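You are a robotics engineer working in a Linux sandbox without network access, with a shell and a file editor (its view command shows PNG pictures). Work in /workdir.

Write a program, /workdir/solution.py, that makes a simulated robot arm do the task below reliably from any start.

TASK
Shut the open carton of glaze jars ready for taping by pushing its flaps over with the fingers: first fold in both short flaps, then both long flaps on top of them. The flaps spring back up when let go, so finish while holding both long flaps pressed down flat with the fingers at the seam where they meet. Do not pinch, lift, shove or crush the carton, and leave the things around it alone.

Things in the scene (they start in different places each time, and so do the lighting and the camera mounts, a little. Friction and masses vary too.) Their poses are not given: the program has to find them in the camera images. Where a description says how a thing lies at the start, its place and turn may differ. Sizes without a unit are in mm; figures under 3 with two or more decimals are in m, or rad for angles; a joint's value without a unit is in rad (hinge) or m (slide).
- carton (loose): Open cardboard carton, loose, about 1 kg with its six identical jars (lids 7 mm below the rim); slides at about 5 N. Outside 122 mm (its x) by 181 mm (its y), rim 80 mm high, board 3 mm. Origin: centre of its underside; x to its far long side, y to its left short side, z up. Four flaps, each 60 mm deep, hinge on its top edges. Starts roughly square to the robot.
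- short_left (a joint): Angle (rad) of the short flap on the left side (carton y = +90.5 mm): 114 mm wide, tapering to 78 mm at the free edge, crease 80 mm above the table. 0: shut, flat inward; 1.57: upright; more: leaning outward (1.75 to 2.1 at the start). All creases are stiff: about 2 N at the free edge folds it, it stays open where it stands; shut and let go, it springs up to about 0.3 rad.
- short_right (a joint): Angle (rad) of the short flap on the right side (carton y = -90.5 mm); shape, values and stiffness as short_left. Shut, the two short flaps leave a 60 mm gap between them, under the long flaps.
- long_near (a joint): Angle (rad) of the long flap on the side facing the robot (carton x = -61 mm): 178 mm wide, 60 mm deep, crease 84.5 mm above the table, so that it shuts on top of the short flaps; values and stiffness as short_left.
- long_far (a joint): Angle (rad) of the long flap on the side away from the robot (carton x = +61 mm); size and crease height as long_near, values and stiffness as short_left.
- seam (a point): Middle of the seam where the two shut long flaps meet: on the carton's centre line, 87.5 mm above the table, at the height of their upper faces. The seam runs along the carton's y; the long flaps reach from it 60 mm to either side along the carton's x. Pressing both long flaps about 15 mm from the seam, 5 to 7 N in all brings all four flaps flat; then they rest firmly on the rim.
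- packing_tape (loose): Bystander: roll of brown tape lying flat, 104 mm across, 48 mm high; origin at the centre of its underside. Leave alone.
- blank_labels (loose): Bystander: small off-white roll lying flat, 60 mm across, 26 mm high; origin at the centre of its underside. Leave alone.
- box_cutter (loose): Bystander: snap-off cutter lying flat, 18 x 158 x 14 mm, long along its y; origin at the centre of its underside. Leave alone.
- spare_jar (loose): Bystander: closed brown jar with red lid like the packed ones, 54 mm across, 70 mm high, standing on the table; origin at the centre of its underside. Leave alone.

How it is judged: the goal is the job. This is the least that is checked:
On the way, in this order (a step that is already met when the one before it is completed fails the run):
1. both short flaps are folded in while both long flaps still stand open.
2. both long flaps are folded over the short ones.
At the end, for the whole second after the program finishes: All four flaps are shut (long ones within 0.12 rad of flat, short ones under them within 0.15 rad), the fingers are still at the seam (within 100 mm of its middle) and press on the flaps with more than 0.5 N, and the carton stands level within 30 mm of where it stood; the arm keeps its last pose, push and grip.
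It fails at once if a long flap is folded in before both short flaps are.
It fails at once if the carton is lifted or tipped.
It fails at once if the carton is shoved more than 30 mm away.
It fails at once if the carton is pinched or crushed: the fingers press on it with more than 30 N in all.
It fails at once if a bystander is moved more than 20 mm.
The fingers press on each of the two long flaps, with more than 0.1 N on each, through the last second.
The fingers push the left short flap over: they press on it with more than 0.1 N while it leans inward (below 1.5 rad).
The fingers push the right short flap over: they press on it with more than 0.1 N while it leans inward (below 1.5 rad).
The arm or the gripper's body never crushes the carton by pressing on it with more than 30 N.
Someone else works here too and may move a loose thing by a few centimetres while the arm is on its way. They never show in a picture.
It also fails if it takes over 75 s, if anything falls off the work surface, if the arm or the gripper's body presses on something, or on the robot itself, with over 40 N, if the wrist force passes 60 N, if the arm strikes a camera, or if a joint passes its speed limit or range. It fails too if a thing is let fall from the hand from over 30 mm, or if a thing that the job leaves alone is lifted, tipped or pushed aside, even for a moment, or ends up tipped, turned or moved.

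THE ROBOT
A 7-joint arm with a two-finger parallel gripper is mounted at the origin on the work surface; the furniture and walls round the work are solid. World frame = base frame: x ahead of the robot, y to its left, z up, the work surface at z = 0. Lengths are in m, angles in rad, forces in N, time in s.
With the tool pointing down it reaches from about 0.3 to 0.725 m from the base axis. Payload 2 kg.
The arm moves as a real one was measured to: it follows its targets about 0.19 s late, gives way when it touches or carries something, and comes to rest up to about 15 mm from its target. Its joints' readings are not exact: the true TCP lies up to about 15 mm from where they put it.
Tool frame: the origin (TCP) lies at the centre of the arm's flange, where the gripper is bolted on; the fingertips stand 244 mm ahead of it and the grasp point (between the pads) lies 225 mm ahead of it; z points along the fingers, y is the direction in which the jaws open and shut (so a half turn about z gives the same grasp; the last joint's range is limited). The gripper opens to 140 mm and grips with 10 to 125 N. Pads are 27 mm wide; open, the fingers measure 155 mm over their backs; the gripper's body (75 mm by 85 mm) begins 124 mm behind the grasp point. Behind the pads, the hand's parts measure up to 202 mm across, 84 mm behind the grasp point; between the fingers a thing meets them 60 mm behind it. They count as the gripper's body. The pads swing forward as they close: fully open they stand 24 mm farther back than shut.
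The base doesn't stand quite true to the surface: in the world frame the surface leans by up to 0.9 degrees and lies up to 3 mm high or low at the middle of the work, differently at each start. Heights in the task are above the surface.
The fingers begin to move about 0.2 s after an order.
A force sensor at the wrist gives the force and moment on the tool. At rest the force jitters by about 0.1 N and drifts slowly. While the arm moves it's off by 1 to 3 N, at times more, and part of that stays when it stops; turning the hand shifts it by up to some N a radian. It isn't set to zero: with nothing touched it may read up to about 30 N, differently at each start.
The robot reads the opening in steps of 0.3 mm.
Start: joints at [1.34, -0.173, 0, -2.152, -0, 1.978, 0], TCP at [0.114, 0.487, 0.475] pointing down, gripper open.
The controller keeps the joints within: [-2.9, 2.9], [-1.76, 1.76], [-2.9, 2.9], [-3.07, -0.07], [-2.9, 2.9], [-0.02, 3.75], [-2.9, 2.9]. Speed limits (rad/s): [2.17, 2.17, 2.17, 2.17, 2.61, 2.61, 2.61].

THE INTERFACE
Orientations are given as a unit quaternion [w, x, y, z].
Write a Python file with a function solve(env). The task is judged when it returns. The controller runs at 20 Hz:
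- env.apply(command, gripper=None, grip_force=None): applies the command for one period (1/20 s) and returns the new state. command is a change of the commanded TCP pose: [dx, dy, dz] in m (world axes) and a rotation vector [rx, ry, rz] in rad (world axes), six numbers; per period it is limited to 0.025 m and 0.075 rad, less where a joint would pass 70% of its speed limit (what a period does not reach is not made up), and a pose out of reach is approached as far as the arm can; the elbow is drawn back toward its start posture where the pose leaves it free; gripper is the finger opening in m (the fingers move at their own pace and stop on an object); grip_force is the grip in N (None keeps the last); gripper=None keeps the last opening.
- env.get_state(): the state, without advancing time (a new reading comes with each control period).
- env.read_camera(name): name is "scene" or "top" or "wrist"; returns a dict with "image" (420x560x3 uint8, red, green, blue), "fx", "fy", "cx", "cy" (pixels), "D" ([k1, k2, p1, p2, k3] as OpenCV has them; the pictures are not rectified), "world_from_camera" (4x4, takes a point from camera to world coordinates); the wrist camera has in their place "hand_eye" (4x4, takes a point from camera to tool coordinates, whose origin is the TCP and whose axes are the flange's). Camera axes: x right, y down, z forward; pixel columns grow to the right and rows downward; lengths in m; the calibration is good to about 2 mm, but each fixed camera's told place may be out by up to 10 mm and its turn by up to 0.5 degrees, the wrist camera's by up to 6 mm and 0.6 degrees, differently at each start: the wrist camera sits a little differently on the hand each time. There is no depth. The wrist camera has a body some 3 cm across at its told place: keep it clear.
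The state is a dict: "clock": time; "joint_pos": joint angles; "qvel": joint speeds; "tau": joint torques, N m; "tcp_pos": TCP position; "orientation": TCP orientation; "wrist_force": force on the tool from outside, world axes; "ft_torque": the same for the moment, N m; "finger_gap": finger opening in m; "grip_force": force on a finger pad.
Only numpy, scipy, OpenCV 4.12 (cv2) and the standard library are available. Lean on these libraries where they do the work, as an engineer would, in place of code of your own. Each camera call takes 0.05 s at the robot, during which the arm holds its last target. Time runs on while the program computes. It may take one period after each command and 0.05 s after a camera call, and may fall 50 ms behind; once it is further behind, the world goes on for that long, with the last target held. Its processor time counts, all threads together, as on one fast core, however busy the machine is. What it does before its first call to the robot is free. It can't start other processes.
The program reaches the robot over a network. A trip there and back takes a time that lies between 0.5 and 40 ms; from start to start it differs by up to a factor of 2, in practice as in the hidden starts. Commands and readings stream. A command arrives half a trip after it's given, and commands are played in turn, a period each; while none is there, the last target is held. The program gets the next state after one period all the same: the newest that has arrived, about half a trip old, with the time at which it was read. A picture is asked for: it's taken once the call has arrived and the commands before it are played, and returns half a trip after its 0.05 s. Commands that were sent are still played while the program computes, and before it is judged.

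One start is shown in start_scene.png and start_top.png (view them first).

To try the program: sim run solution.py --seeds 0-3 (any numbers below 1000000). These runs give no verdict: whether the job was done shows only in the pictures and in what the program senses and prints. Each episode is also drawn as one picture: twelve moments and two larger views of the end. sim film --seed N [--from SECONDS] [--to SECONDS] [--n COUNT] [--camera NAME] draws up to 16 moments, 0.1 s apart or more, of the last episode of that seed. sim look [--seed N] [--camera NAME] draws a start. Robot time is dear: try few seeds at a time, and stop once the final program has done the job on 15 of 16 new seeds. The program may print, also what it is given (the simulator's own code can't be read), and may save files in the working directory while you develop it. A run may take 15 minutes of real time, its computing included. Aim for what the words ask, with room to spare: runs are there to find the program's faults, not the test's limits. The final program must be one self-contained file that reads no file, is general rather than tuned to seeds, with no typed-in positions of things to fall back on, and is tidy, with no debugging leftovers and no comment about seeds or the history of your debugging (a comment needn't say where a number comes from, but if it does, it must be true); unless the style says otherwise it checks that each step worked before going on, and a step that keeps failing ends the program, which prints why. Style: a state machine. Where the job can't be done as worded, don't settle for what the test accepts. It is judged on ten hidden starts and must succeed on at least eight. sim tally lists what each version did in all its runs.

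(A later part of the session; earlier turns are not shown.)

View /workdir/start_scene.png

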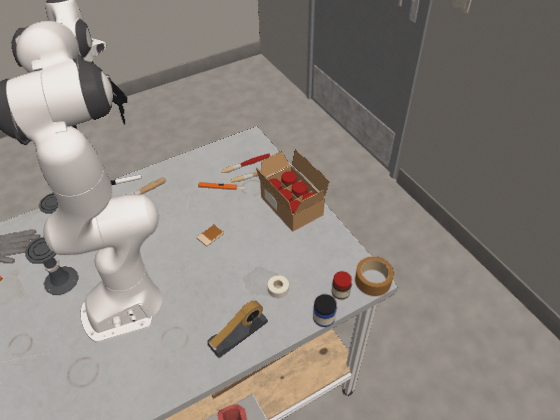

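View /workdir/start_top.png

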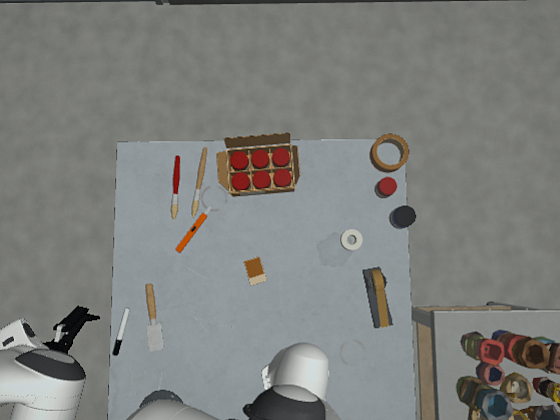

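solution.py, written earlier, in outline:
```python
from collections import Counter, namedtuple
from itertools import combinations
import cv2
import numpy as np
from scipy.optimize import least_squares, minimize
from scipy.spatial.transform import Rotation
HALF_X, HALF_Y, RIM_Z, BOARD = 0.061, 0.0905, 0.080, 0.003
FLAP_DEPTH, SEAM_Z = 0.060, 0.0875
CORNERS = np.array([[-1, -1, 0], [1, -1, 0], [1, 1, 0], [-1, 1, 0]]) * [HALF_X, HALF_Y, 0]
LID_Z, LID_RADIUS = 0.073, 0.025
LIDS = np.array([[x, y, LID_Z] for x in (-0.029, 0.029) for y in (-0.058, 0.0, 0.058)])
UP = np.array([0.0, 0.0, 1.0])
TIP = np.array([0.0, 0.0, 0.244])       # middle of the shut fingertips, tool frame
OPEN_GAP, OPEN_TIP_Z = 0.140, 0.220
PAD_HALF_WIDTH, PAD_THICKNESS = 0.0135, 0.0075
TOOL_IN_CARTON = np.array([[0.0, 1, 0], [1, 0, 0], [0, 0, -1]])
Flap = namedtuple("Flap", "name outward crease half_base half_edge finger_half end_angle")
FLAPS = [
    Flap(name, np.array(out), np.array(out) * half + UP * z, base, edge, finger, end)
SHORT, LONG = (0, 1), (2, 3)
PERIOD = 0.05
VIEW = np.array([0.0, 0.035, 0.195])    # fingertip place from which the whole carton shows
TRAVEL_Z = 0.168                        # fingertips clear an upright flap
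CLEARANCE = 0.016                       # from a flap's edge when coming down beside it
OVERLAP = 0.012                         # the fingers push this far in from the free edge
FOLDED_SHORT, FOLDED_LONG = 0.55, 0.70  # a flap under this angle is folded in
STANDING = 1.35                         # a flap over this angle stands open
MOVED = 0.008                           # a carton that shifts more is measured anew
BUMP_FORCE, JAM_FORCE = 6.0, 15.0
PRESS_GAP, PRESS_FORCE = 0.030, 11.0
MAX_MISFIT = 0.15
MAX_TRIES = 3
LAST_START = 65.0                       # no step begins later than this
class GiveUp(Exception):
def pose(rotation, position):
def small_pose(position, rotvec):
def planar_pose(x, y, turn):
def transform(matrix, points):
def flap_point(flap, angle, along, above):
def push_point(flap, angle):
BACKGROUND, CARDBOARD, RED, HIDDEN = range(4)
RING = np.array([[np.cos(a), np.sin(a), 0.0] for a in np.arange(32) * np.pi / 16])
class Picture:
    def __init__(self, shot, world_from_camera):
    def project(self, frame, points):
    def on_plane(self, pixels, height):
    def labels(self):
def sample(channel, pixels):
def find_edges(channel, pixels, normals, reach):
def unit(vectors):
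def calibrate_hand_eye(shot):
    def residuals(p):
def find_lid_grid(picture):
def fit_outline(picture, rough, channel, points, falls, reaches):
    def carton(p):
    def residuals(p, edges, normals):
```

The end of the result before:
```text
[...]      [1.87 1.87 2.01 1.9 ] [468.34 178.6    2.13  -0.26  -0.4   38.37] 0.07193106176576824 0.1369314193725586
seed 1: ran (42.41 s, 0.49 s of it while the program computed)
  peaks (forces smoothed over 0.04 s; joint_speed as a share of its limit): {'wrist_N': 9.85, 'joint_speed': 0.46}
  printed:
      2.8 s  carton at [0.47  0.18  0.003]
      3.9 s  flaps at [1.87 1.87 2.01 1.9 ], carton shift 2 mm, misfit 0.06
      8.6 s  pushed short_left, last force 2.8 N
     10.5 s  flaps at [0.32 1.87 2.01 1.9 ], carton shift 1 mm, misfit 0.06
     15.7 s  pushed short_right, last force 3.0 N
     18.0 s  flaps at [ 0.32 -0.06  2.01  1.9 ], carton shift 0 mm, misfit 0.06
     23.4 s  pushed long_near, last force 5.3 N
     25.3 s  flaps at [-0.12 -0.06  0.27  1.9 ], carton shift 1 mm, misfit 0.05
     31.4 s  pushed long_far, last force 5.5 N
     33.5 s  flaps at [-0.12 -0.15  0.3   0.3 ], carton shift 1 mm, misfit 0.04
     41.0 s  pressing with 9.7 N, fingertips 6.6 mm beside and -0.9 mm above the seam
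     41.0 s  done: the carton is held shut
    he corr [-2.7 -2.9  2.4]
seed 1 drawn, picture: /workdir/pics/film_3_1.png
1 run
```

View /workdir/pics/film_3_1.png

```bash
cd /workdir; cat > dev/show.py <<'E'
import sys,pickle,glob;sys.path.insert(0,'/workdir')
from solution import *
np.set_printoptions(precision=1,suppress=True,linewidth=190,sign=' ',floatmode='fixed')
L=pickle.load(open(sorted(glob.glob('data/log_*'))[int(sys.argv[1])],'rb'))
t0,t1,k=float(sys.argv[2]),float(sys.argv[3]),int(sys.argv[4])
for st,g,e,tr,C,f0 in L['steps'][::k]:
    if t0<=st['clock']<=t1:
        T=pose(Rotation.from_quat(st['orientation'],scalar_first=True).as_matrix(),st['tcp_pos']);Ci=np.linalg.inv(C);R=Ci[:3,:3]
        tip=transform(T,TIP)
        print(f"{st['clock']:.2f} tip",transform(Ci,tip)*1e3,'err',R@(tip-e)*1e3,'trim',R@tr*1e3,'F',R@(st['wrist_force']-f0),'rot',Rotation.from_matrix(R@T[:3,:3]@TOOL_IN_CARTON.T).as_rotvec()*1e3,round(st['finger_gap']*1e3))
I=[p[1]['image'] for p in L['pics'] if p[0]=='wrist'][1:]+[L['end']['wrist']['image'],L['end']['scene']['image']]
I=[cv2.resize(i[...,::-1],None,fx=.85,fy=.85,interpolation=cv2.INTER_AREA) for i in I]
while len(I)%4: I.append(I[0]*0)
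cv2.imwrite('m.png',np.vstack([np.hstack(I[i:i+4]) for i in range(0,len(I),4)]))
E
python3 dev/show.py -1 3 45 4
```

View /workdir/m.png

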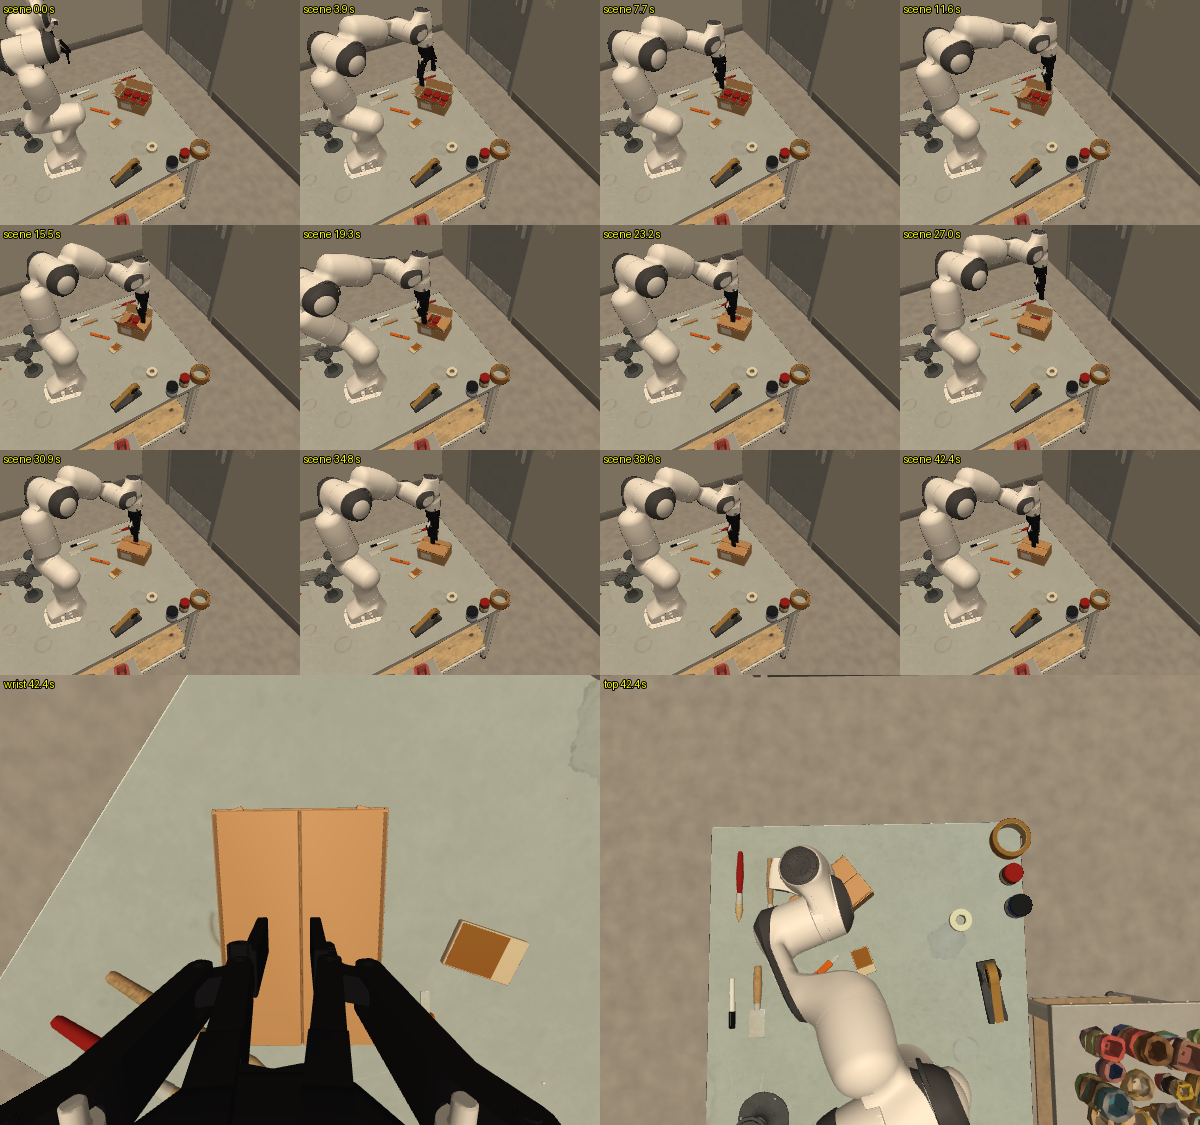

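```text
3.03 tip [ -6.4  55.7 192.6] err [-1.9  1.3 -0.7] trim [ 6.1 -0.3 -0.2] F [ 2.1  1.1 -0.2] rot [-5.4 17.8 -3.6] 140
3.23 tip [ -4.3  41.8 194.4] err [-2.0 -3.1  0.3] trim [ 7.9 -0.6 -0.1] F [ 2.4  0.7 -1.1] rot [-7.2 12.6 -5.6] 140
3.43 tip [ -1.2  31.3 195.6] err [-0.3 -7.6  1.0] trim [ 7.9 -0.6 -0.1] F [ 1.9  0.3  0.4] rot [-8.8  9.6 -8.2] 140
3.63 tip [ -0.1  31.9 195.0] err [ 0.3 -4.6  0.2] trim [ 7.9 -0.6 -0.1] F [ 2.3  0.8 -0.6] rot [-10.2  11.4  -6.9] 140
3.83 tip [   0.2   32.8  194.8] err [ 0.3 -2.8 -0.2] trim [ 7.9 -0.6 -0.1] F [ 2.1  1.2 -0.6] rot [-11.0  12.3  -6.2] 140
4.21 tip [   0.9   34.1  195.0] err [ 0.3 -4.1  0.6] trim [ 6.7  3.6 -0.4] F [ 1.9 -0.0 -0.5] rot [-11.1  12.0  -1.6] 140
4.41 tip [   3.5   48.6  194.2] err [ 3.0 -2.4  3.1] trim [ 5.3  8.5 -3.0] F [ 1.7  0.4  1.5] rot [-8.7 11.6 13.8] 95
4.61 tip [   4.6   80.1  184.8] err [ 4.2  5.3 -0.1] trim [ 2.4  9.4 -4.7] F [ 2.7 -0.1  1.0] rot [-9.9 12.3 19.1] 45
4.81 tip [   2.0  113.0  173.0] err [ 1.8 10.6 -4.7] trim [ 1.4  6.4 -2.4] F [ 2.0  1.4  0.1] rot [-12.3  15.5  20.2] 0
5.01 tip [   0.3  133.9  168.1] err [ 0.2 10.0 -4.1] trim [ 1.8  2.4 -0.2] F [ 1.3  1.9  0.1] rot [-13.8  16.8  19.8] 0
5.28 tip [   0.3  136.8  167.9] err [ 0.3  3.2 -1.3] trim [ 1.7  0.7  0.1] F [ 1.2 -0.9  0.6] rot [-14.1  16.5  18.4] 0
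5.47 tip [   1.0  136.2  166.0] err [ 1.0 -1.1  2.8] trim [ 1.2  2.4 -2.9] F [ 0.7 -1.0  1.0] rot [-13.1  12.3  16.2] 0
5.67 tip [   0.3  137.3  153.0] err [ 0.3 -1.6  0.8] trim [ 0.8  3.7 -6.1] F [ 1.2 -0.9  0.4] rot [-11.3   7.2  16.1] 0
5.88 tip [ -1.1 138.6 133.8] err [-1.1 -0.9 -5.7] trim [ 1.5  4.1 -4.2] F [ 0.4 -0.8 -0.2] rot [-11.3   9.5  17.3] 0
6.14 tip [ -1.4 138.9 122.9] err [-1.4 -0.7 -7.7] trim [ 2.4  4.4  0.7] F [ 0.6 -0.3  0.4] rot [-11.8  14.7  17.1] 0
6.34 tip [ -1.3 138.8 123.0] err [-1.3 -0.3 -3.9] trim [ 3.0  4.4  1.8] F [ 0.3  0.1  0.6] rot [-11.7  14.5  16.4] 0
6.54 tip [ -1.1 136.4 123.2] err [-1.1  0.0 -2.2] trim [ 3.6  3.7  2.6] F [ 0.7  0.0  0.7] rot [-11.9  14.0  11.5] 0
6.74 tip [ -0.2 130.8 124.0] err [-0.2 -0.3 -0.8] trim [ 3.7  2.9  2.8] F [ 0.1 -0.9  1.3] rot [-11.9  12.2  -0.3] 0
6.94 tip [   0.7  123.6  124.9] err [ 0.7  0.1 -0.7] trim [ 3.3  2.0  3.3] F [-0.1  1.2  1.8] rot [-12.0  10.2  -5.5] 0
7.14 tip [   1.5  114.6  126.0] err [ 1.5  0.5 -1.0] trim [ 2.4 -0.1  4.0] F [-0.2  1.5  1.7] rot [-11.9   7.9  -5.6] 0
7.34 tip [   1.1  101.6  126.5] err [ 1.1 -1.6 -0.7] trim [ 1.7 -0.7  4.3] F [ 0.2  1.5  0.0] rot [-11.0   7.1  -5.8] 0
7.54 tip [ -0.2  89.9 126.4] err [-0.2 -2.0  1.2] trim [ 1.9 -0.7  3.3] F [ 0.2  1.8  0.4] rot [-10.1   7.4  -5.3] 0
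7.74 tip [ -1.4  80.0 125.2] err [-1.4 -1.3  4.4] trim [ 2.8 -1.3 -0.1] F [ 0.3  1.0  2.1] rot [-8.9  8.6 -4.8] 0
7.94 tip [ -1.2  70.6 117.7] err [-1.2 -1.8  3.3] trim [ 3.5 -1.6 -3.3] F [-0.1  0.0  3.1] rot [-8.7 11.5 -5.0] 0
8.14 tip [ -1.3  62.4 107.0] err [-1.3 -3.4 -0.1] trim [ 4.1 -0.2 -4.0] F [-0.3  0.3  2.7] rot [-9.7 16.0 -5.5] 0
8.34 tip [-1.4 58.4 98.5] err [-1.4 -3.0 -1.7] trim [ 4.8  1.2 -3.4] F [-1.2 -0.5  2.3] rot [-10.6  19.2  -5.8] 0
8.54 tip [-1.4 57.0 93.8] err [-1.4 -2.0 -1.1] trim [ 5.5  1.9 -3.2] F [-1.2  0.7  2.2] rot [-10.9  21.2  -6.2] 0
8.74 tip [-1.4 56.5 91.5] err [-1.4 -1.3 -0.7] trim [ 6.2  2.4 -3.0] F [-1.4 -0.2  2.5] rot [-11.1  22.6  -6.4] 0
8.94 tip [-0.6 56.4 92.0] err [-0.5 -0.8 -6.0] trim [ 6.8  2.7  1.2] F [-0.6  0.0 -0.3] rot [-11.6  21.3  -6.2] 0
9.14 tip [   8.2   55.3  107.7] err [ 8.6 -1.7 -8.3] trim [  1.8   3.6  10.7] F [ 0.9 -0.1  0.4] rot [-14.1   3.6  -5.8] 0
9.34 tip [   7.4   55.8  144.9] err [ 8.3 -1.1  5.8] trim [-3.6  4.2 11.3] F [-0.3 -0.8  1.3] rot [-12.2  -0.0  -6.7] 0
9.54 tip [   3.2   56.6  172.8] err [ 4.4 -0.0 16.5] trim [-5.5  4.1  1.4] F [ 0.2  0.1  2.3] rot [-11.7 -12.4  -7.8] 0
9.74 tip [   1.2   54.3  174.7] err [ 2.2  1.4  6.6] trim [-6.6  2.3 -2.2] F [ 0.6 -0.3  1.3] rot [-11.7 -13.4  -8.1] 20
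9.94 tip [ -1.7  44.2 176.5] err [-1.1 -0.7 -4.3] trim [-5.6  0.9  3.7] F [-0.0 -0.4 -0.4] rot [-11.5  -8.8  -8.1] 70
10.14 tip [ -0.8  33.9 190.0] err [-0.5 -5.1  0.7] trim [-5.1  1.2  5.2] F [ 0.7 -2.2  2.5] rot [-12.0  -8.8  -9.4] 120
10.34 tip [   0.9   32.2  195.9] err [ 1.0 -4.4  3.1] trim [-5.1  1.2  5.2] F [ 0.6 -0.8  1.0] rot [-12.9 -13.0  -9.2] 140
10.69 tip [   1.0   32.1  195.8] err [ 0.6 -3.2  1.7] trim [-6.0  3.8  1.2] F [ 0.5 -0.7  0.9] rot [-12.7 -12.1 -11.6] 140
10.89 tip [   0.5   30.2  195.7] err [ 0.1  2.1  2.1] trim [-6.3  1.0  0.1] F [ 1.0  0.5  0.4] rot [-12.8 -11.8 -10.4] 120
11.09 tip [ -6.0   9.7 191.9] err [-6.3  2.2  1.3] trim [-3.7 -5.6 -1.7] F [-1.2  0.4  1.4] rot [-9.9 -4.3 -9.4] 70
11.29 tip [-12.1 -31.8 185.5] err [-12.4  -7.4  -0.2] trim [ 4.3 -6.9 -1.8] F [ 0.3  0.4  1.1] rot [ -5.3   4.3 -11.4] 20
11.49 tip [ -8.0 -75.9 179.8] err [ -8.1 -14.1  -0.2] trim [ 8.9 -2.9 -2.6] F [ 0.2 -1.4  0.1] rot [ -9.6   6.5 -10.9] 0
11.69 tip [  -2.7 -109.2  172.1] err [ -2.8 -12.3  -2.5] trim [ 9.5 -0.1 -2.0] F [-0.1 -0.5 -0.5] rot [-10.0  11.1  -9.0] 0
11.89 tip [  -0.4 -132.0  166.8] err [ -0.4 -10.3  -4.0] trim [ 9.3  2.8  0.2] F [ 0.9 -0.5  1.5] rot [-9.7 14.5 -8.0] 0
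12.15 tip [   2.4 -138.4  166.9] err [ 2.4 -5.7 -2.1] trim [ 7.9  6.5  1.5] F [-0.0  0.9 -0.6] rot [-11.8  12.4  -6.5] 0
12.35 tip [   4.2 -135.6  166.8] err [ 4.2  1.4  1.9] trim [ 5.3  4.3 -0.4] F [ 0.1  1.0 -0.0] rot [-11.4  12.2  -0.7] 0
12.55 tip [   2.3 -137.6  158.9] err [ 2.3  1.1  3.7] trim [ 4.1  2.8 -5.4] F [ 0.7  0.8  1.5] rot [-10.7  14.7  -4.4] 0
12.75 tip [   0.3 -139.8  138.6] err [ 0.3 -0.4 -3.9] trim [ 4.1  3.5 -5.3] F [-1.5  0.7  0.4] rot [-10.4  16.7  -6.1] 0
12.95 tip [  -0.4 -138.9  123.8] err [-0.4  0.8 -8.5] trim [ 4.6  3.2 -0.3] F [ 0.5  1.2 -0.4] rot [-8.6 22.0 -4.9] 0
13.21 tip [  -0.2 -138.5  122.3] err [-0.2  0.9 -5.2] trim [ 4.6  2.4  2.5] F [-0.6  0.1  0.8] rot [-7.5 22.5 -4.3] 0
13.41 tip [   0.4 -137.7  122.5] err [ 0.4 -0.3 -3.2] trim [ 4.6  3.2  3.7] F [-1.0 -0.3  0.3] rot [-6.9 21.7 -2.8] 0
13.61 tip [   3.5 -133.6  124.0] err [ 3.5 -1.0 -0.9] trim [ 2.9  4.6  4.1] F [-0.8 -0.4  0.2] rot [-7.1 18.5  5.7] 0
13.81 tip [   5.4 -126.0  125.4] err [ 5.4 -0.4  0.1] trim [-0.6  6.2  3.7] F [-0.1 -0.8 -0.2] rot [-5.7 16.5 15.7] 0
14.01 tip [   4.5 -116.7  128.3] err [ 4.5 -0.1  1.6] trim [-2.9  7.4  3.2] F [ 0.5 -1.6  0.2] rot [-4.0 13.7 16.1] 0
14.21 tip [   2.9 -104.5  129.9] err [ 2.9  1.5  2.6] trim [-4.2  8.1  1.7] F [ 0.6 -1.1  1.8] rot [-2.0 11.8 15.1] 0
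14.41 tip [  2.1 -92.7 128.5] err [ 2.1  2.1  2.6] trim [-5.1  8.2 -0.1] F [ 0.8 -0.2  2.1] rot [-1.9  8.0 14.1] 0
14.61 tip [  1.1 -81.4 123.8] err [ 1.1  2.5  1.7] trim [-5.6  8.3 -1.8] F [ 1.1 -0.4  2.7] rot [-1.7  6.2 13.6] 0
14.81 tip [  0.4 -70.8 116.1] err [ 0.4  3.7  0.1] trim [-5.6  7.4 -2.7] F [ 0.5 -0.0  2.5] rot [-1.4  5.9 14.1] 0
15.01 tip [  0.1 -63.4 108.6] err [ 0.1  3.9 -0.3] trim [-5.7  5.9 -3.1] F [ 0.5 -0.2  3.2] rot [-2.1  3.6 14.6] 0
15.21 tip [ -0.7 -59.8 102.8] err [-0.7  2.5  1.0] trim [-5.4  5.0 -4.5] F [ 0.5  0.4  2.1] rot [-3.4  0.1 14.4] 0
15.41 tip [ -1.6 -57.8  97.6] err [-1.6  1.6  1.6] trim [-4.4  4.7 -6.1] F [ 1.3  0.6  3.2] rot [-4.2 -2.0 14.3] 0
15.61 tip [ -1.7 -56.1  92.9] err [-1.7  1.9  0.4] trim [-3.5  3.8 -6.6] F [ 0.7  1.4  2.4] rot [-3.4 -0.4 14.8] 0
15.81 tip [ -1.8 -55.6  91.0] err [-1.7  1.8 -0.9] trim [-2.7  2.9 -5.8] F [ 1.1  1.8  2.5] rot [-2.6  1.5 15.2] 0
16.01 tip [ -0.8 -56.0  92.1] err [-0.6  1.0 -9.1] trim [-2.1  2.4  0.7] F [-1.3 -0.0 -0.4] rot [-3.5 -0.7 15.2] 0
16.21 tip [  0.7 -56.8 112.4] err [ 1.4 -0.2 -9.2] trim [-3.3  2.7 11.7] F [-1.0  1.2 -1.4] rot [-3.2  0.3 14.9] 0
16.41 tip [  1.4 -57.4 153.9] err [ 2.5 -1.2  9.5] trim [-4.8  3.5  9.2] F [ 0.1  0.1  0.8] rot [-5.6 -4.7 14.3] 0
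16.61 tip [  0.5 -57.1 175.0] err [ 1.9 -1.9 16.2] trim [-5.9  4.6 -1.9] F [-0.8  0.2  1.8] rot [-10.3 -15.7  14.1] 0
16.81 tip [ -3.2 -50.7 169.7] err [-1.8 -5.0  2.3] trim [-5.1 10.0 -2.8] F [-1.2 -0.2  0.1] rot [-6.1 -4.7 12.8] 33
17.01 tip [  1.9 -24.0 169.2] err [ 3.0  1.3 -6.5] trim [-5.4 13.9  4.4] F [-0.3 -0.7  0.3] rot [-6.7  0.6 15.1] 83
17.21 tip [   5.6   11.7  184.5] err [  6.2  11.8   0.5] trim [-9.8  9.9  6.1] F [-0.0  2.3 -0.4] rot [-9.8  0.2 19.4] 133
17.41 tip [   2.1   31.4  197.4] err [  2.4  11.4   7.1] trim [-11.3   5.3   2.7] F [-1.2  1.1  0.7] rot [-13.5  -6.5  19.9] 140
17.61 tip [ -2.9  33.7 197.1] err [-2.8  4.6  3.9] trim [-11.3   5.3   2.7] F [-1.1  1.0  0.6] rot [-14.1  -4.9  18.5] 140
17.81 tip [ -4.6  33.5 195.5] err [-4.6  0.8  1.2] trim [-11.3   5.3   2.7] F [-0.4  0.6  0.5] rot [-13.1  -1.7  17.3] 140
18.15 tip [ -4.6  32.8 195.5] err [-4.8 -1.3  0.8] trim [-6.9  9.3  3.7] F [-0.4  0.6  0.4] rot [-12.3  -1.9  15.9] 140
18.35 tip [ -4.3  34.9 195.4] err [-0.4  1.5  1.5] trim [-7.2  8.8  2.8] F [ 0.3  0.6  0.8] rot [-12.2  -1.8  16.4] 132
18.55 tip [-17.6  32.0 189.7] err [ 2.1  3.4 -0.4] trim [-13.4   5.1   1.7] F [-0.0  1.2  1.6] rot [-7.3 10.6  3.9] 82
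18.75 tip [-52.6  22.0 181.2] err [-7.2  1.4 -2.7] trim [-13.8   3.2   2.8] F [-0.8  0.2  1.9] rot [ 5.6 27.2 -9.3] 32
18.95 tip [-88.1  12.7 176.2] err [-14.4   1.0  -0.8] trim [-8.6  2.0  2.5] F [-0.7 -0.3 -0.2] rot [ 18.5  29.5 -14.7] 0
19.15 tip [-109.2    6.5  171.8] err [-14.0   1.4  -0.0] trim [-2.4  0.8  1.7] F [-2.3 -0.7 -0.9] rot [ 20.7  22.4 -15.6] 0
19.35 tip [-112.4    5.1  169.7] err [-7.5  3.1  0.2] trim [ 1.5 -0.9  1.8] F [-0.6  0.1 -0.1] rot [ 19.1  15.7 -14.6] 0
19.55 tip [-110.7    4.3  170.2] err [-2.0  3.6  1.6] trim [ 1.2 -2.9  0.8] F [-0.5  0.0  0.1] rot [ 17.2  10.8 -13.6] 0
19.75 tip [-110.5    3.2  170.3] err [-0.3  2.9  2.1] trim [ 0.8 -4.5 -0.4] F [-1.1 -0.1  0.3] rot [ 16.6   9.2 -13.0] 0
20.01 tip [-110.6    1.2  170.0] err [ 0.2  1.0  3.1] trim [ 0.7 -4.6 -2.2] F [ 0.1  0.1  0.1] rot [ 16.0   7.5 -13.2] 0
20.21 tip [-109.7    0.3  162.4] err [ 1.4  0.2  2.6] trim [-0.1 -4.6 -5.7] F [ 0.6  1.1  1.0] rot [ 14.0   3.2 -13.4] 0
20.41 tip [-110.5    0.0  144.3] err [ 0.6 -0.0 -3.4] trim [-0.7 -4.5 -5.9] F [ 0.2  0.6 -0.7] rot [ 13.4   3.0 -13.6] 0
20.61 tip [-112.2    0.2  128.3] err [-1.1  0.2 -7.5] trim [ 0.0 -4.6 -2.3] F [-0.9 -0.5 -0.8] rot [ 14.5   7.4 -13.5] 0
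20.87 tip [-112.6    0.1  124.0] err [-1.5  0.1 -5.5] trim [ 1.0 -4.6  1.3] F [-0.1  0.2  0.6] rot [ 15.5  10.6 -13.3] 0
21.07 tip [-112.1    0.0  124.5] err [-2.5  0.0 -2.7] trim [ 2.7 -4.7  2.1] F [-0.2  0.2  0.6] rot [ 14.9   9.8 -12.7] 0
21.27 tip [-107.9   -0.3  127.2] err [-2.3 -0.3  1.1] trim [ 4.7 -4.5  1.3] F [ 0.7  0.6 -0.0] rot [11.0  4.7 -8.7] 0
21.47 tip [-100.7   -1.2  128.4] err [-1.2 -1.2  2.1] trim [ 6.3 -3.9 -0.3] F [ 0.1  0.3  0.6] rot [ 7.1  2.6 -2.4] 0
21.67 tip [-92.0  -2.2 129.2] err [-0.5 -2.2  0.8] trim [ 7.6 -2.8 -0.0] F [-1.4  1.1  2.4] rot [ 4.0  3.0  4.5] 0
21.87 tip [-80.6  -3.0 131.9] err [ 1.2 -3.0  1.3] trim [ 8.3 -1.1 -0.4] F [-1.6  1.0  2.1] rot [-1.1 -0.5 12.2] 0
22.07 tip [-68.9  -3.0 132.9] err [ 2.0 -3.0  1.3] trim [ 8.5  0.5 -1.2] F [ 0.1  0.2  1.6] rot [-4.7 -0.9 13.7] 0
22.27 tip [-58.1  -2.9 131.7] err [ 1.4 -2.9  1.3] trim [ 9.1  1.9 -2.2] F [ 0.2 -0.5  1.8] rot [-5.2  2.0 13.2] 0
22.47 tip [-47.9  -2.7 128.2] err [ 0.9 -2.7  1.4] trim [10.1  3.2 -3.6] F [-0.8 -0.8  2.7] rot [-4.0  6.6 12.0] 0
22.67 tip [-37.1  -2.4 121.1] err [ 2.6 -2.4 -0.1] trim [ 9.8  4.4 -4.5] F [-0.7 -1.6  2.6] rot [-4.1  5.7 11.3] 0
22.87 tip [-29.5  -2.2 113.0] err [ 3.1 -2.2 -1.7] trim [ 8.5  5.5 -4.1] F [-1.1 -1.6  5.8] rot [-3.4  5.8 10.5] 0
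23.07 tip [-27.5  -2.1 110.0] err [ 0.4 -2.1  1.5] trim [ 8.8  6.5 -5.5] F [-1.6 -1.0  5.6] rot [-2.1  8.6  9.3] 0
23.27 tip [-24.7  -1.8 105.0] err [ 0.3 -1.8  1.4] trim [ 9.2  7.4 -7.3] F [-1.3 -1.9  4.7] rot [-2.5  6.1  8.5] 0
23.47 tip [-22.5  -1.6  99.4] err [ 1.1 -1.6 -1.6] trim [ 8.6  8.2 -6.3] F [-0.9 -2.8  4.3] rot [-2.4  5.3  8.0] 0
23.67 tip [-21.8  -1.5  98.9] err [ 1.3 -1.4 -5.3] trim [ 8.0  8.9 -2.8] F [-2.1 -1.0  2.0] rot [-2.3  5.1  7.9] 0
23.87 tip [-15.4   1.1 107.8] err [  7.5   1.6 -11.4] trim [ 4.5  8.2  7.4] F [ 0.5  1.2 -1.3] rot [-4.5 -0.9 12.6] 0
24.07 tip [-13.8   1.5 141.1] err [ 9.0  2.5  0.6] trim [-1.1  6.2 11.6] F [ 0.7  1.4  0.0] rot [-5.3  1.0 13.6] 0
24.27 tip [-16.5   0.3 171.5] err [  6.3   1.6  14.7] trim [-4.4  5.4  2.5] F [ 0.2 -0.2  2.4] rot [ -9.8 -10.2   9.7] 0
24.47 tip [-18.1   1.0 174.7] err [ 1.8 -2.3  7.6] trim [-4.6  7.8 -2.4] F [ 0.1 -0.4  0.4] rot [-10.5 -12.1   9.8] 20
24.67 tip [-14.2  13.9 175.5] err [-1.4 -0.7 -2.7] trim [-1.6 11.6  2.2] F [ 0.3  0.8 -0.5] rot [-12.4 -10.6  13.3] 70
24.87 tip [ -3.7  34.5 188.3] err [ 1.8  8.4  0.6] trim [-0.8  9.3  4.8] F [ 0.5  1.8  1.1] rot [-15.7 -11.2  17.5] 120
25.07 tip [   2.1   38.8  197.8] err [ 4.3  7.3  5.6] trim [-0.8  9.3  4.8] F [ 0.6  0.0  1.0] rot [-17.3 -16.4  17.8] 140
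25.42 tip [   1.0   38.1  198.0] err [ 2.7  5.0  4.1] trim [-3.2  7.1  0.6] F [ 0.5  0.8  0.5] rot [-17.0 -15.7  21.2] 140
25.62 tip [   0.2   36.6  196.2] err [-2.5  3.9  2.6] trim [-1.5  5.1 -1.1] F [ 0.6  0.6  0.1] rot [-15.3 -12.4  17.6] 132
25.82 tip [   8.1   32.1  191.7] err [-9.9  4.0  1.6] trim [ 8.4  2.2 -2.0] F [-1.0  1.9  0.1] rot [-10.7  -5.7  11.5] 82
26.02 tip [  40.6   23.0  187.3] err [-2.2  2.7  3.4] trim [14.5 -0.6 -5.0] F [-0.1  0.6  1.9] rot [-6.1 -8.4  7.1] 32
26.22 tip [  78.5   11.5  175.4] err [ 8.6 -0.1 -1.7] trim [12.1 -1.5 -5.7] F [ 1.8 -0.2  0.2] rot [-0.9 -8.0  1.1] 0
26.42 tip [ 104.1    2.6  163.1] err [13.5 -2.3 -8.8] trim [ 5.7 -0.5 -0.6] F [ 0.5  0.2 -0.5] rot [ 2.2 -6.2 -4.1] 0
26.62 tip [112.3  -0.3 162.1] err [12.4 -2.2 -7.4] trim [-1.2  1.0  4.3] F [ 0.6  0.4 -0.1] rot [  1.5 -10.7  -5.7] 0
26.82 tip [112.4  -0.4 166.2] err [ 8.9 -1.2 -2.4] trim [-5.3  1.4  5.1] F [-0.2  0.2  0.6] rot [  0.4 -14.1  -5.8] 0
27.02 tip [111.4  -0.8 169.4] err [ 6.5 -1.1  1.2] trim [-8.0  1.8  3.8] F [ 0.6  0.5  0.7] rot [ -0.2 -15.1  -6.6] 0
27.22 tip [108.9  -0.7 168.6] err [ 3.3 -0.9  0.5] trim [-9.7  2.3  3.0] F [ 0.4  0.0  0.5] rot [  0.2 -12.2  -7.5] 0
27.48 tip [106.1  -0.2 167.3] err [ 0.3 -0.2  0.5] trim [-8.8  2.3  3.2] F [ 0.1  0.3 -0.2] rot [ 1.0 -8.4 -7.7] 0
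27.68 tip [ 101.6    0.8  162.7] err [-4.2  0.8  3.3] trim [-7.4  2.0 -0.5] F [ 0.1 -0.4  1.1] rot [ 3.3  1.0 -7.9] 0
27.88 tip [  97.7    1.7  149.3] err [-8.2  1.7  1.9] trim [-1.8  0.9 -4.0] F [-0.5  0.1 -0.0] rot [ 5.1  7.4 -8.2] 0
28.08 tip [ 100.4    1.2  131.7] err [-5.5  1.2 -4.8] trim [ 1.1  0.2 -2.3] F [ 0.8 -0.3 -0.4] rot [ 6.4  9.5 -8.1] 0
28.28 tip [ 100.9    1.1  124.5] err [-4.9  1.1 -7.0] trim [ 3.1 -0.3  2.7] F [-0.1 -0.3 -0.8] rot [ 7.6 13.4 -8.2] 0
28.55 tip [106.4  -0.1 129.5] err [ 0.5 -0.1 -0.1] trim [ 2.9 -0.3  2.4] F [-0.0  0.2  0.8] rot [ 4.7  2.6 -7.9] 0
28.75 tip [107.0  -0.4 130.1] err [ 1.7 -0.4  1.3] trim [ 1.5 -0.0  1.1] F [ 0.3  0.6  0.2] rot [ 4.2  1.3 -8.1] 0
28.95 tip [106.1  -0.9 129.5] err [ 3.7 -0.9  1.0] trim [-1.1  0.5  0.3] F [ 0.6  0.9  0.5] rot [ 4.3  2.8 -9.3] 0
29.15 tip [ 99.7  -0.9 125.7] err [ 2.7 -0.9 -2.7] trim [-3.9  1.1  1.8] F [ 0.9  0.7 -0.1] rot [  6.0  12.5 -11.5] 0
29.35 tip [ 89.5  -0.5 126.6] err [ 0.0 -0.5 -3.0] trim [-4.6  1.3  4.4] F [ 1.0  0.5 -0.4] rot [  6.4  18.5 -12.0] 0
29.55 tip [ 80.4  -0.4 132.1] err [ 0.2 -0.4  1.0] trim [-5.9  1.5  3.9] F [ 1.7  0.6 -0.2] rot [  4.6  15.8 -11.4] 0
29.75 tip [ 69.4  -0.4 133.9] err [ 0.0 -0.4  2.2] trim [-7.3  1.7  2.3] F [ 1.5  0.7  1.1] rot [  2.8  12.7 -10.9] 0
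29.95 tip [ 57.8  -0.4 132.9] err [-0.3 -0.4  2.8] trim [-8.7  1.9  0.3] F [ 2.1  0.2  1.8] rot [  1.1   8.7 -10.6] 0
30.15 tip [ 45.2  -0.1 128.1] err [-2.3 -0.1  2.0] trim [-8.8  1.9 -1.6] F [ 0.6  0.6  3.0] rot [  0.6   7.9 -10.6] 0
30.35 tip [  34.4    0.4  120.0] err [-4.1  0.4 -0.3] trim [-7.4  1.7 -2.2] F [ 1.0 -0.6  2.8] rot [  0.9   9.1 -10.7] 0
30.55 tip [  27.1    0.6  111.7] err [-4.6  0.6 -1.9] trim [-5.5  1.3 -1.8] F [ 0.0  0.3  2.6] rot [  1.7  11.7 -10.9] 0
30.75 tip [  23.4    0.7  105.7] err [-3.9  0.7 -1.8] trim [-3.8  0.9 -1.3] F [-0.5  0.7  2.3] rot [  2.1  12.9 -10.9] 0
30.95 tip [  22.2    0.7  103.3] err [-2.4  0.7  0.4] trim [-2.7  0.6 -1.8] F [-0.4  0.3  4.7] rot [  1.9  12.1 -10.8] 0
31.15 tip [  22.2    0.7  103.3] err [-1.2  0.7  2.6] trim [-2.4  0.2 -3.6] F [-0.4  0.7  5.0] rot [  1.9  12.0 -10.7] 0
31.35 tip [  22.0    0.7  102.7] err [-1.0  0.7  2.9] trim [-2.0 -0.2 -5.2] F [-0.8  0.6  5.7] rot [  1.8  11.7 -10.7] 0
31.55 tip [  21.8    0.7  102.3] err [-1.0  0.7  0.7] trim [-1.5 -0.5 -5.3] F [-0.8  0.6  5.6] rot [  1.8  11.5 -10.6] 0
31.75 tip [  23.3    0.3  105.4] err [ 0.7  0.1 -8.8] trim [-1.5 -0.7  2.1] F [-0.5  0.6 -0.4] rot [  0.2   5.7 -10.3] 0
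31.95 tip [ 25.7  -0.5 129.1] err [ 3.3 -0.9 -5.9] trim [-4.0  0.0 11.0] F [ 0.4  1.7 -0.5] rot [ -1.7  -1.0 -10.3] 0
32.15 tip [ 25.5  -0.7 165.4] err [ 3.3 -1.3 11.7] trim [-5.8  0.8  5.6] F [ 0.2  0.3  1.2] rot [ -4.0  -9.8 -10.7] 0
32.35 tip [ 24.0  -0.2 175.4] err [ 3.7 -3.5 10.9] trim [-8.0  3.0 -2.8] F [ 0.1  0.8  1.7] rot [ -5.8 -16.6 -10.6] 8
32.55 tip [  16.6    8.6  170.8] err [ 2.4 -4.2 -4.5] trim [-10.5   7.9   2.5] F [ 0.3  0.3 -0.7] rot [-3.2 -3.9  2.0] 58
32.75 tip [   6.6   26.9  184.4] err [-0.2  2.5 -1.4] trim [-11.2   8.2   7.3] F [-0.9  1.4  1.9] rot [-4.4  2.2 13.3] 108
32.95 tip [   0.5   36.4  201.3] err [-2.2  5.6  9.9] trim [-11.2   8.2   7.3] F [ 0.2  1.8  2.5] rot [-9.4 -8.5 16.1] 140
33.15 tip [ -2.6  37.1 202.2] err [-3.6  3.7  8.6] trim [-11.2   8.2   7.3] F [ 0.0  1.1  0.6] rot [-9.9 -9.3 16.0] 140
33.35 tip [ -4.0  37.4 200.6] err [-4.4  3.0  6.2] trim [-11.2   8.2   7.3] F [ 0.1  1.0  0.5] rot [-9.1 -6.1 16.0] 140
33.73 tip [ -4.9  37.2 200.6] err [-4.2  2.7  5.9] trim [-7.6  5.6  0.8] F [ 0.1  0.8  0.8] rot [-9.1 -6.0 13.0] 140
33.93 tip [ -7.5  35.6 197.1] err [-6.8  4.2  4.8] trim [-4.4  2.6 -2.4] F [-0.5  1.0  1.0] rot [-6.4  0.8  8.3] 120
34.13 tip [ -7.2  26.1 187.2] err [-6.7  4.2  2.3] trim [ 0.0 -1.9 -5.0] F [-0.2  0.9  0.4] rot [-1.1  5.9 -6.9] 70
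34.33 tip [ -3.9   6.8 170.1] err [-3.7 -2.6 -2.3] trim [ 1.4 -2.7 -5.6] F [-1.1 -0.5  0.8] rot [  2.2   4.8 -12.4] 30
34.53 tip [ -0.6  -2.8 148.3] err [-0.5 -6.4 -5.4] trim [ 1.5  2.9 -5.6] F [ 1.5  0.6  1.0] rot [  2.7   6.6 -14.3] 30
34.73 tip [ -0.6   0.0 125.9] err [-0.6 -1.4 -9.4] trim [ 1.2  3.3 -2.3] F [-0.3  0.4 -0.5] rot [ 3.1 11.3 -8.8] 30
34.93 tip [ -1.8   1.4 115.5] err [-1.8  0.8 -7.8] trim [ 2.3  2.1  1.8] F [-0.1  0.1  0.1] rot [ 4.0 15.3 -6.7] 30
35.13 tip [ -1.6   1.3 115.2] err [-1.6  1.1 -3.1] trim [ 3.2  1.5  2.6] F [ 0.1  0.7  0.6] rot [ 3.9 15.0 -6.7] 30
35.33 tip [ -1.6   1.3 115.2] err [-1.6  1.2 -1.1] trim [ 4.0  0.8  2.7] F [ 0.1  0.6  0.8] rot [ 3.9 14.9 -6.8] 30
35.53 tip [ -1.3   1.2 115.5] err [-1.3  1.2 -0.1] trim [ 4.3  0.5  2.7] F [ 0.1  0.3  0.7] rot [ 3.7 14.3 -6.7] 30
35.73 tip [ -0.9   1.1 115.7] err [-0.9  1.1  0.6] trim [ 4.5  0.1  2.0] F [ 0.1  0.0 -0.3] rot [ 3.5 13.7 -6.8] 30
35.93 tip [ -0.2   0.9 115.7] err [-0.2  0.9  3.2] trim [ 4.7 -0.3 -0.1] F [-0.0  0.1  0.5] rot [ 2.9 11.7 -6.7] 30
36.13 tip [   2.1    0.2  110.9] err [ 2.1  0.2  3.7] trim [ 3.5 -0.4 -3.6] F [ 0.2 -0.0  0.0] rot [ 1.9  8.8 -6.7] 30
36.33 tip [   4.2    0.0  102.3] err [ 4.2  0.0  1.7] trim [ 1.3 -0.3 -4.5] F [-0.6  1.3  6.0] rot [ 0.8  5.6 -5.7] 30
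36.53 tip [   4.5    0.0  100.9] err [ 4.5  0.0  5.5] trim [-0.5 -0.3 -7.1] F [ 0.2  2.3  6.9] rot [-0.1  2.7 -5.6] 30
36.73 tip [  5.1   0.1  98.8] err [ 5.1  0.1  6.2] trim [-0.5 -0.3 -7.1] F [ 0.4  2.0  7.1] rot [-1.8 -3.3 -5.1] 30
36.93 tip [  5.3   0.2  98.3] err [ 5.3  0.2  7.3] trim [-0.5 -0.3 -7.1] F [ 0.6  2.0  7.1] rot [-2.3 -4.8 -4.9] 30
37.13 tip [  5.3   0.2  97.9] err [ 5.3  0.2  8.1] trim [-0.5 -0.3 -7.1] F [ 0.4  1.8  7.3] rot [-2.5 -5.7 -4.8] 30
37.33 tip [  5.4   0.2  97.4] err [ 5.4  0.2  8.7] trim [-0.5 -0.3 -7.1] F [ 0.6  1.8  7.3] rot [-2.9 -6.8 -4.7] 30
37.53 tip [  5.6   0.2  96.9] err [ 5.6  0.2  9.1] trim [-0.5 -0.3 -7.1] F [ 1.1  1.7  7.1] rot [-3.1 -7.8 -4.6] 30
37.73 tip [  5.8   0.3  96.1] err [ 5.8  0.3  9.2] trim [-0.5 -0.3 -7.1] F [ 1.0  2.0  7.0] rot [-3.3 -8.3 -4.4] 30
37.93 tip [  5.9   0.3  95.1] err [ 5.9  0.3  9.2] trim [-0.5 -0.3 -7.1] F [ 0.8  2.0  7.2] rot [-3.4 -8.5 -4.2] 30
38.13 tip [  6.1   0.4  94.2] err [ 6.1  0.4  9.2] trim [-0.5 -0.3 -7.1] F [ 1.0  1.7  7.0] rot [-3.5 -8.7 -4.0] 30
38.33 tip [  6.3   0.4  93.2] err [ 6.3  0.4  9.2] trim [-0.5 -0.3 -7.1] F [ 1.0  1.6  7.3] rot [-3.6 -9.0 -3.9] 30
38.53 tip [  6.4   0.4  92.2] err [ 6.4  0.4  9.2] trim [-0.5 -0.3 -7.1] F [ 1.2  1.4  7.0] rot [-3.6 -9.1 -3.8] 30
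38.73 tip [  6.4   0.4  91.2] err [ 6.4  0.4  9.1] trim [-0.5 -0.3 -7.1] F [ 1.2  1.6  7.2] rot [-3.6 -9.2 -3.8] 30
38.93 tip [  6.5   0.4  90.1] err [ 6.5  0.4  9.0] trim [-0.5 -0.3 -7.1] F [ 1.3  1.8  7.1] rot [-3.7 -9.2 -3.7] 30
39.13 tip [  6.5   0.4  89.0] err [ 6.5  0.4  9.0] trim [-0.5 -0.3 -7.1] F [ 0.9  1.7  7.0] rot [-3.7 -9.1 -3.7] 30
39.33 tip [  6.5   0.4  88.1] err [ 6.5  0.4  8.9] trim [-0.5 -0.3 -7.1] F [ 1.2  2.2  7.1] rot [-3.7 -9.1 -3.7] 30
39.53 tip [  6.5   0.4  87.2] err [ 6.5  0.4  9.0] trim [-0.5 -0.3 -7.1] F [ 0.9  1.7  7.4] rot [-3.7 -9.0 -3.6] 30
39.73 tip [  6.6   0.4  86.8] err [ 6.6  0.4  9.5] trim [-0.5 -0.3 -7.1] F [ 1.0  2.1  7.7] rot [-3.7 -9.1 -3.6] 30
39.93 tip [  6.6   0.4  86.7] err [  6.6   0.4  10.3] trim [-0.5 -0.3 -7.1] F [ 0.6  1.9  8.2] rot [-3.7 -9.2 -3.6] 30
40.13 tip [  6.6   0.4  86.6] err [  6.6   0.4  11.0] trim [-0.5 -0.3 -7.1] F [ 0.6  2.0  8.9] rot [-3.8 -9.4 -3.6] 30
40.33 tip [  6.6   0.4  86.6] err [  6.6   0.4  11.7] trim [-0.5 -0.3 -7.1] F [ 0.3  2.1  9.1] rot [-3.8 -9.4 -3.6] 30
40.53 tip [  6.6   0.4  86.6] err [  6.6   0.4  12.2] trim [-0.5 -0.3 -7.1] F [ 0.3  2.2  9.6] rot [-3.8 -9.4 -3.6] 30
40.73 tip [  6.6   0.4  86.6] err [  6.6   0.4  12.5] trim [-0.5 -0.3 -7.1] F [ 0.2  1.9  9.6] rot [-3.8 -9.5 -3.6] 30
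40.93 tip [  6.6   0.4  86.6] err [  6.6   0.4  12.6] trim [-0.5 -0.3 -7.1] F [ 0.2  2.0  9.5] rot [-3.8 -9.5 -3.6] 30
```

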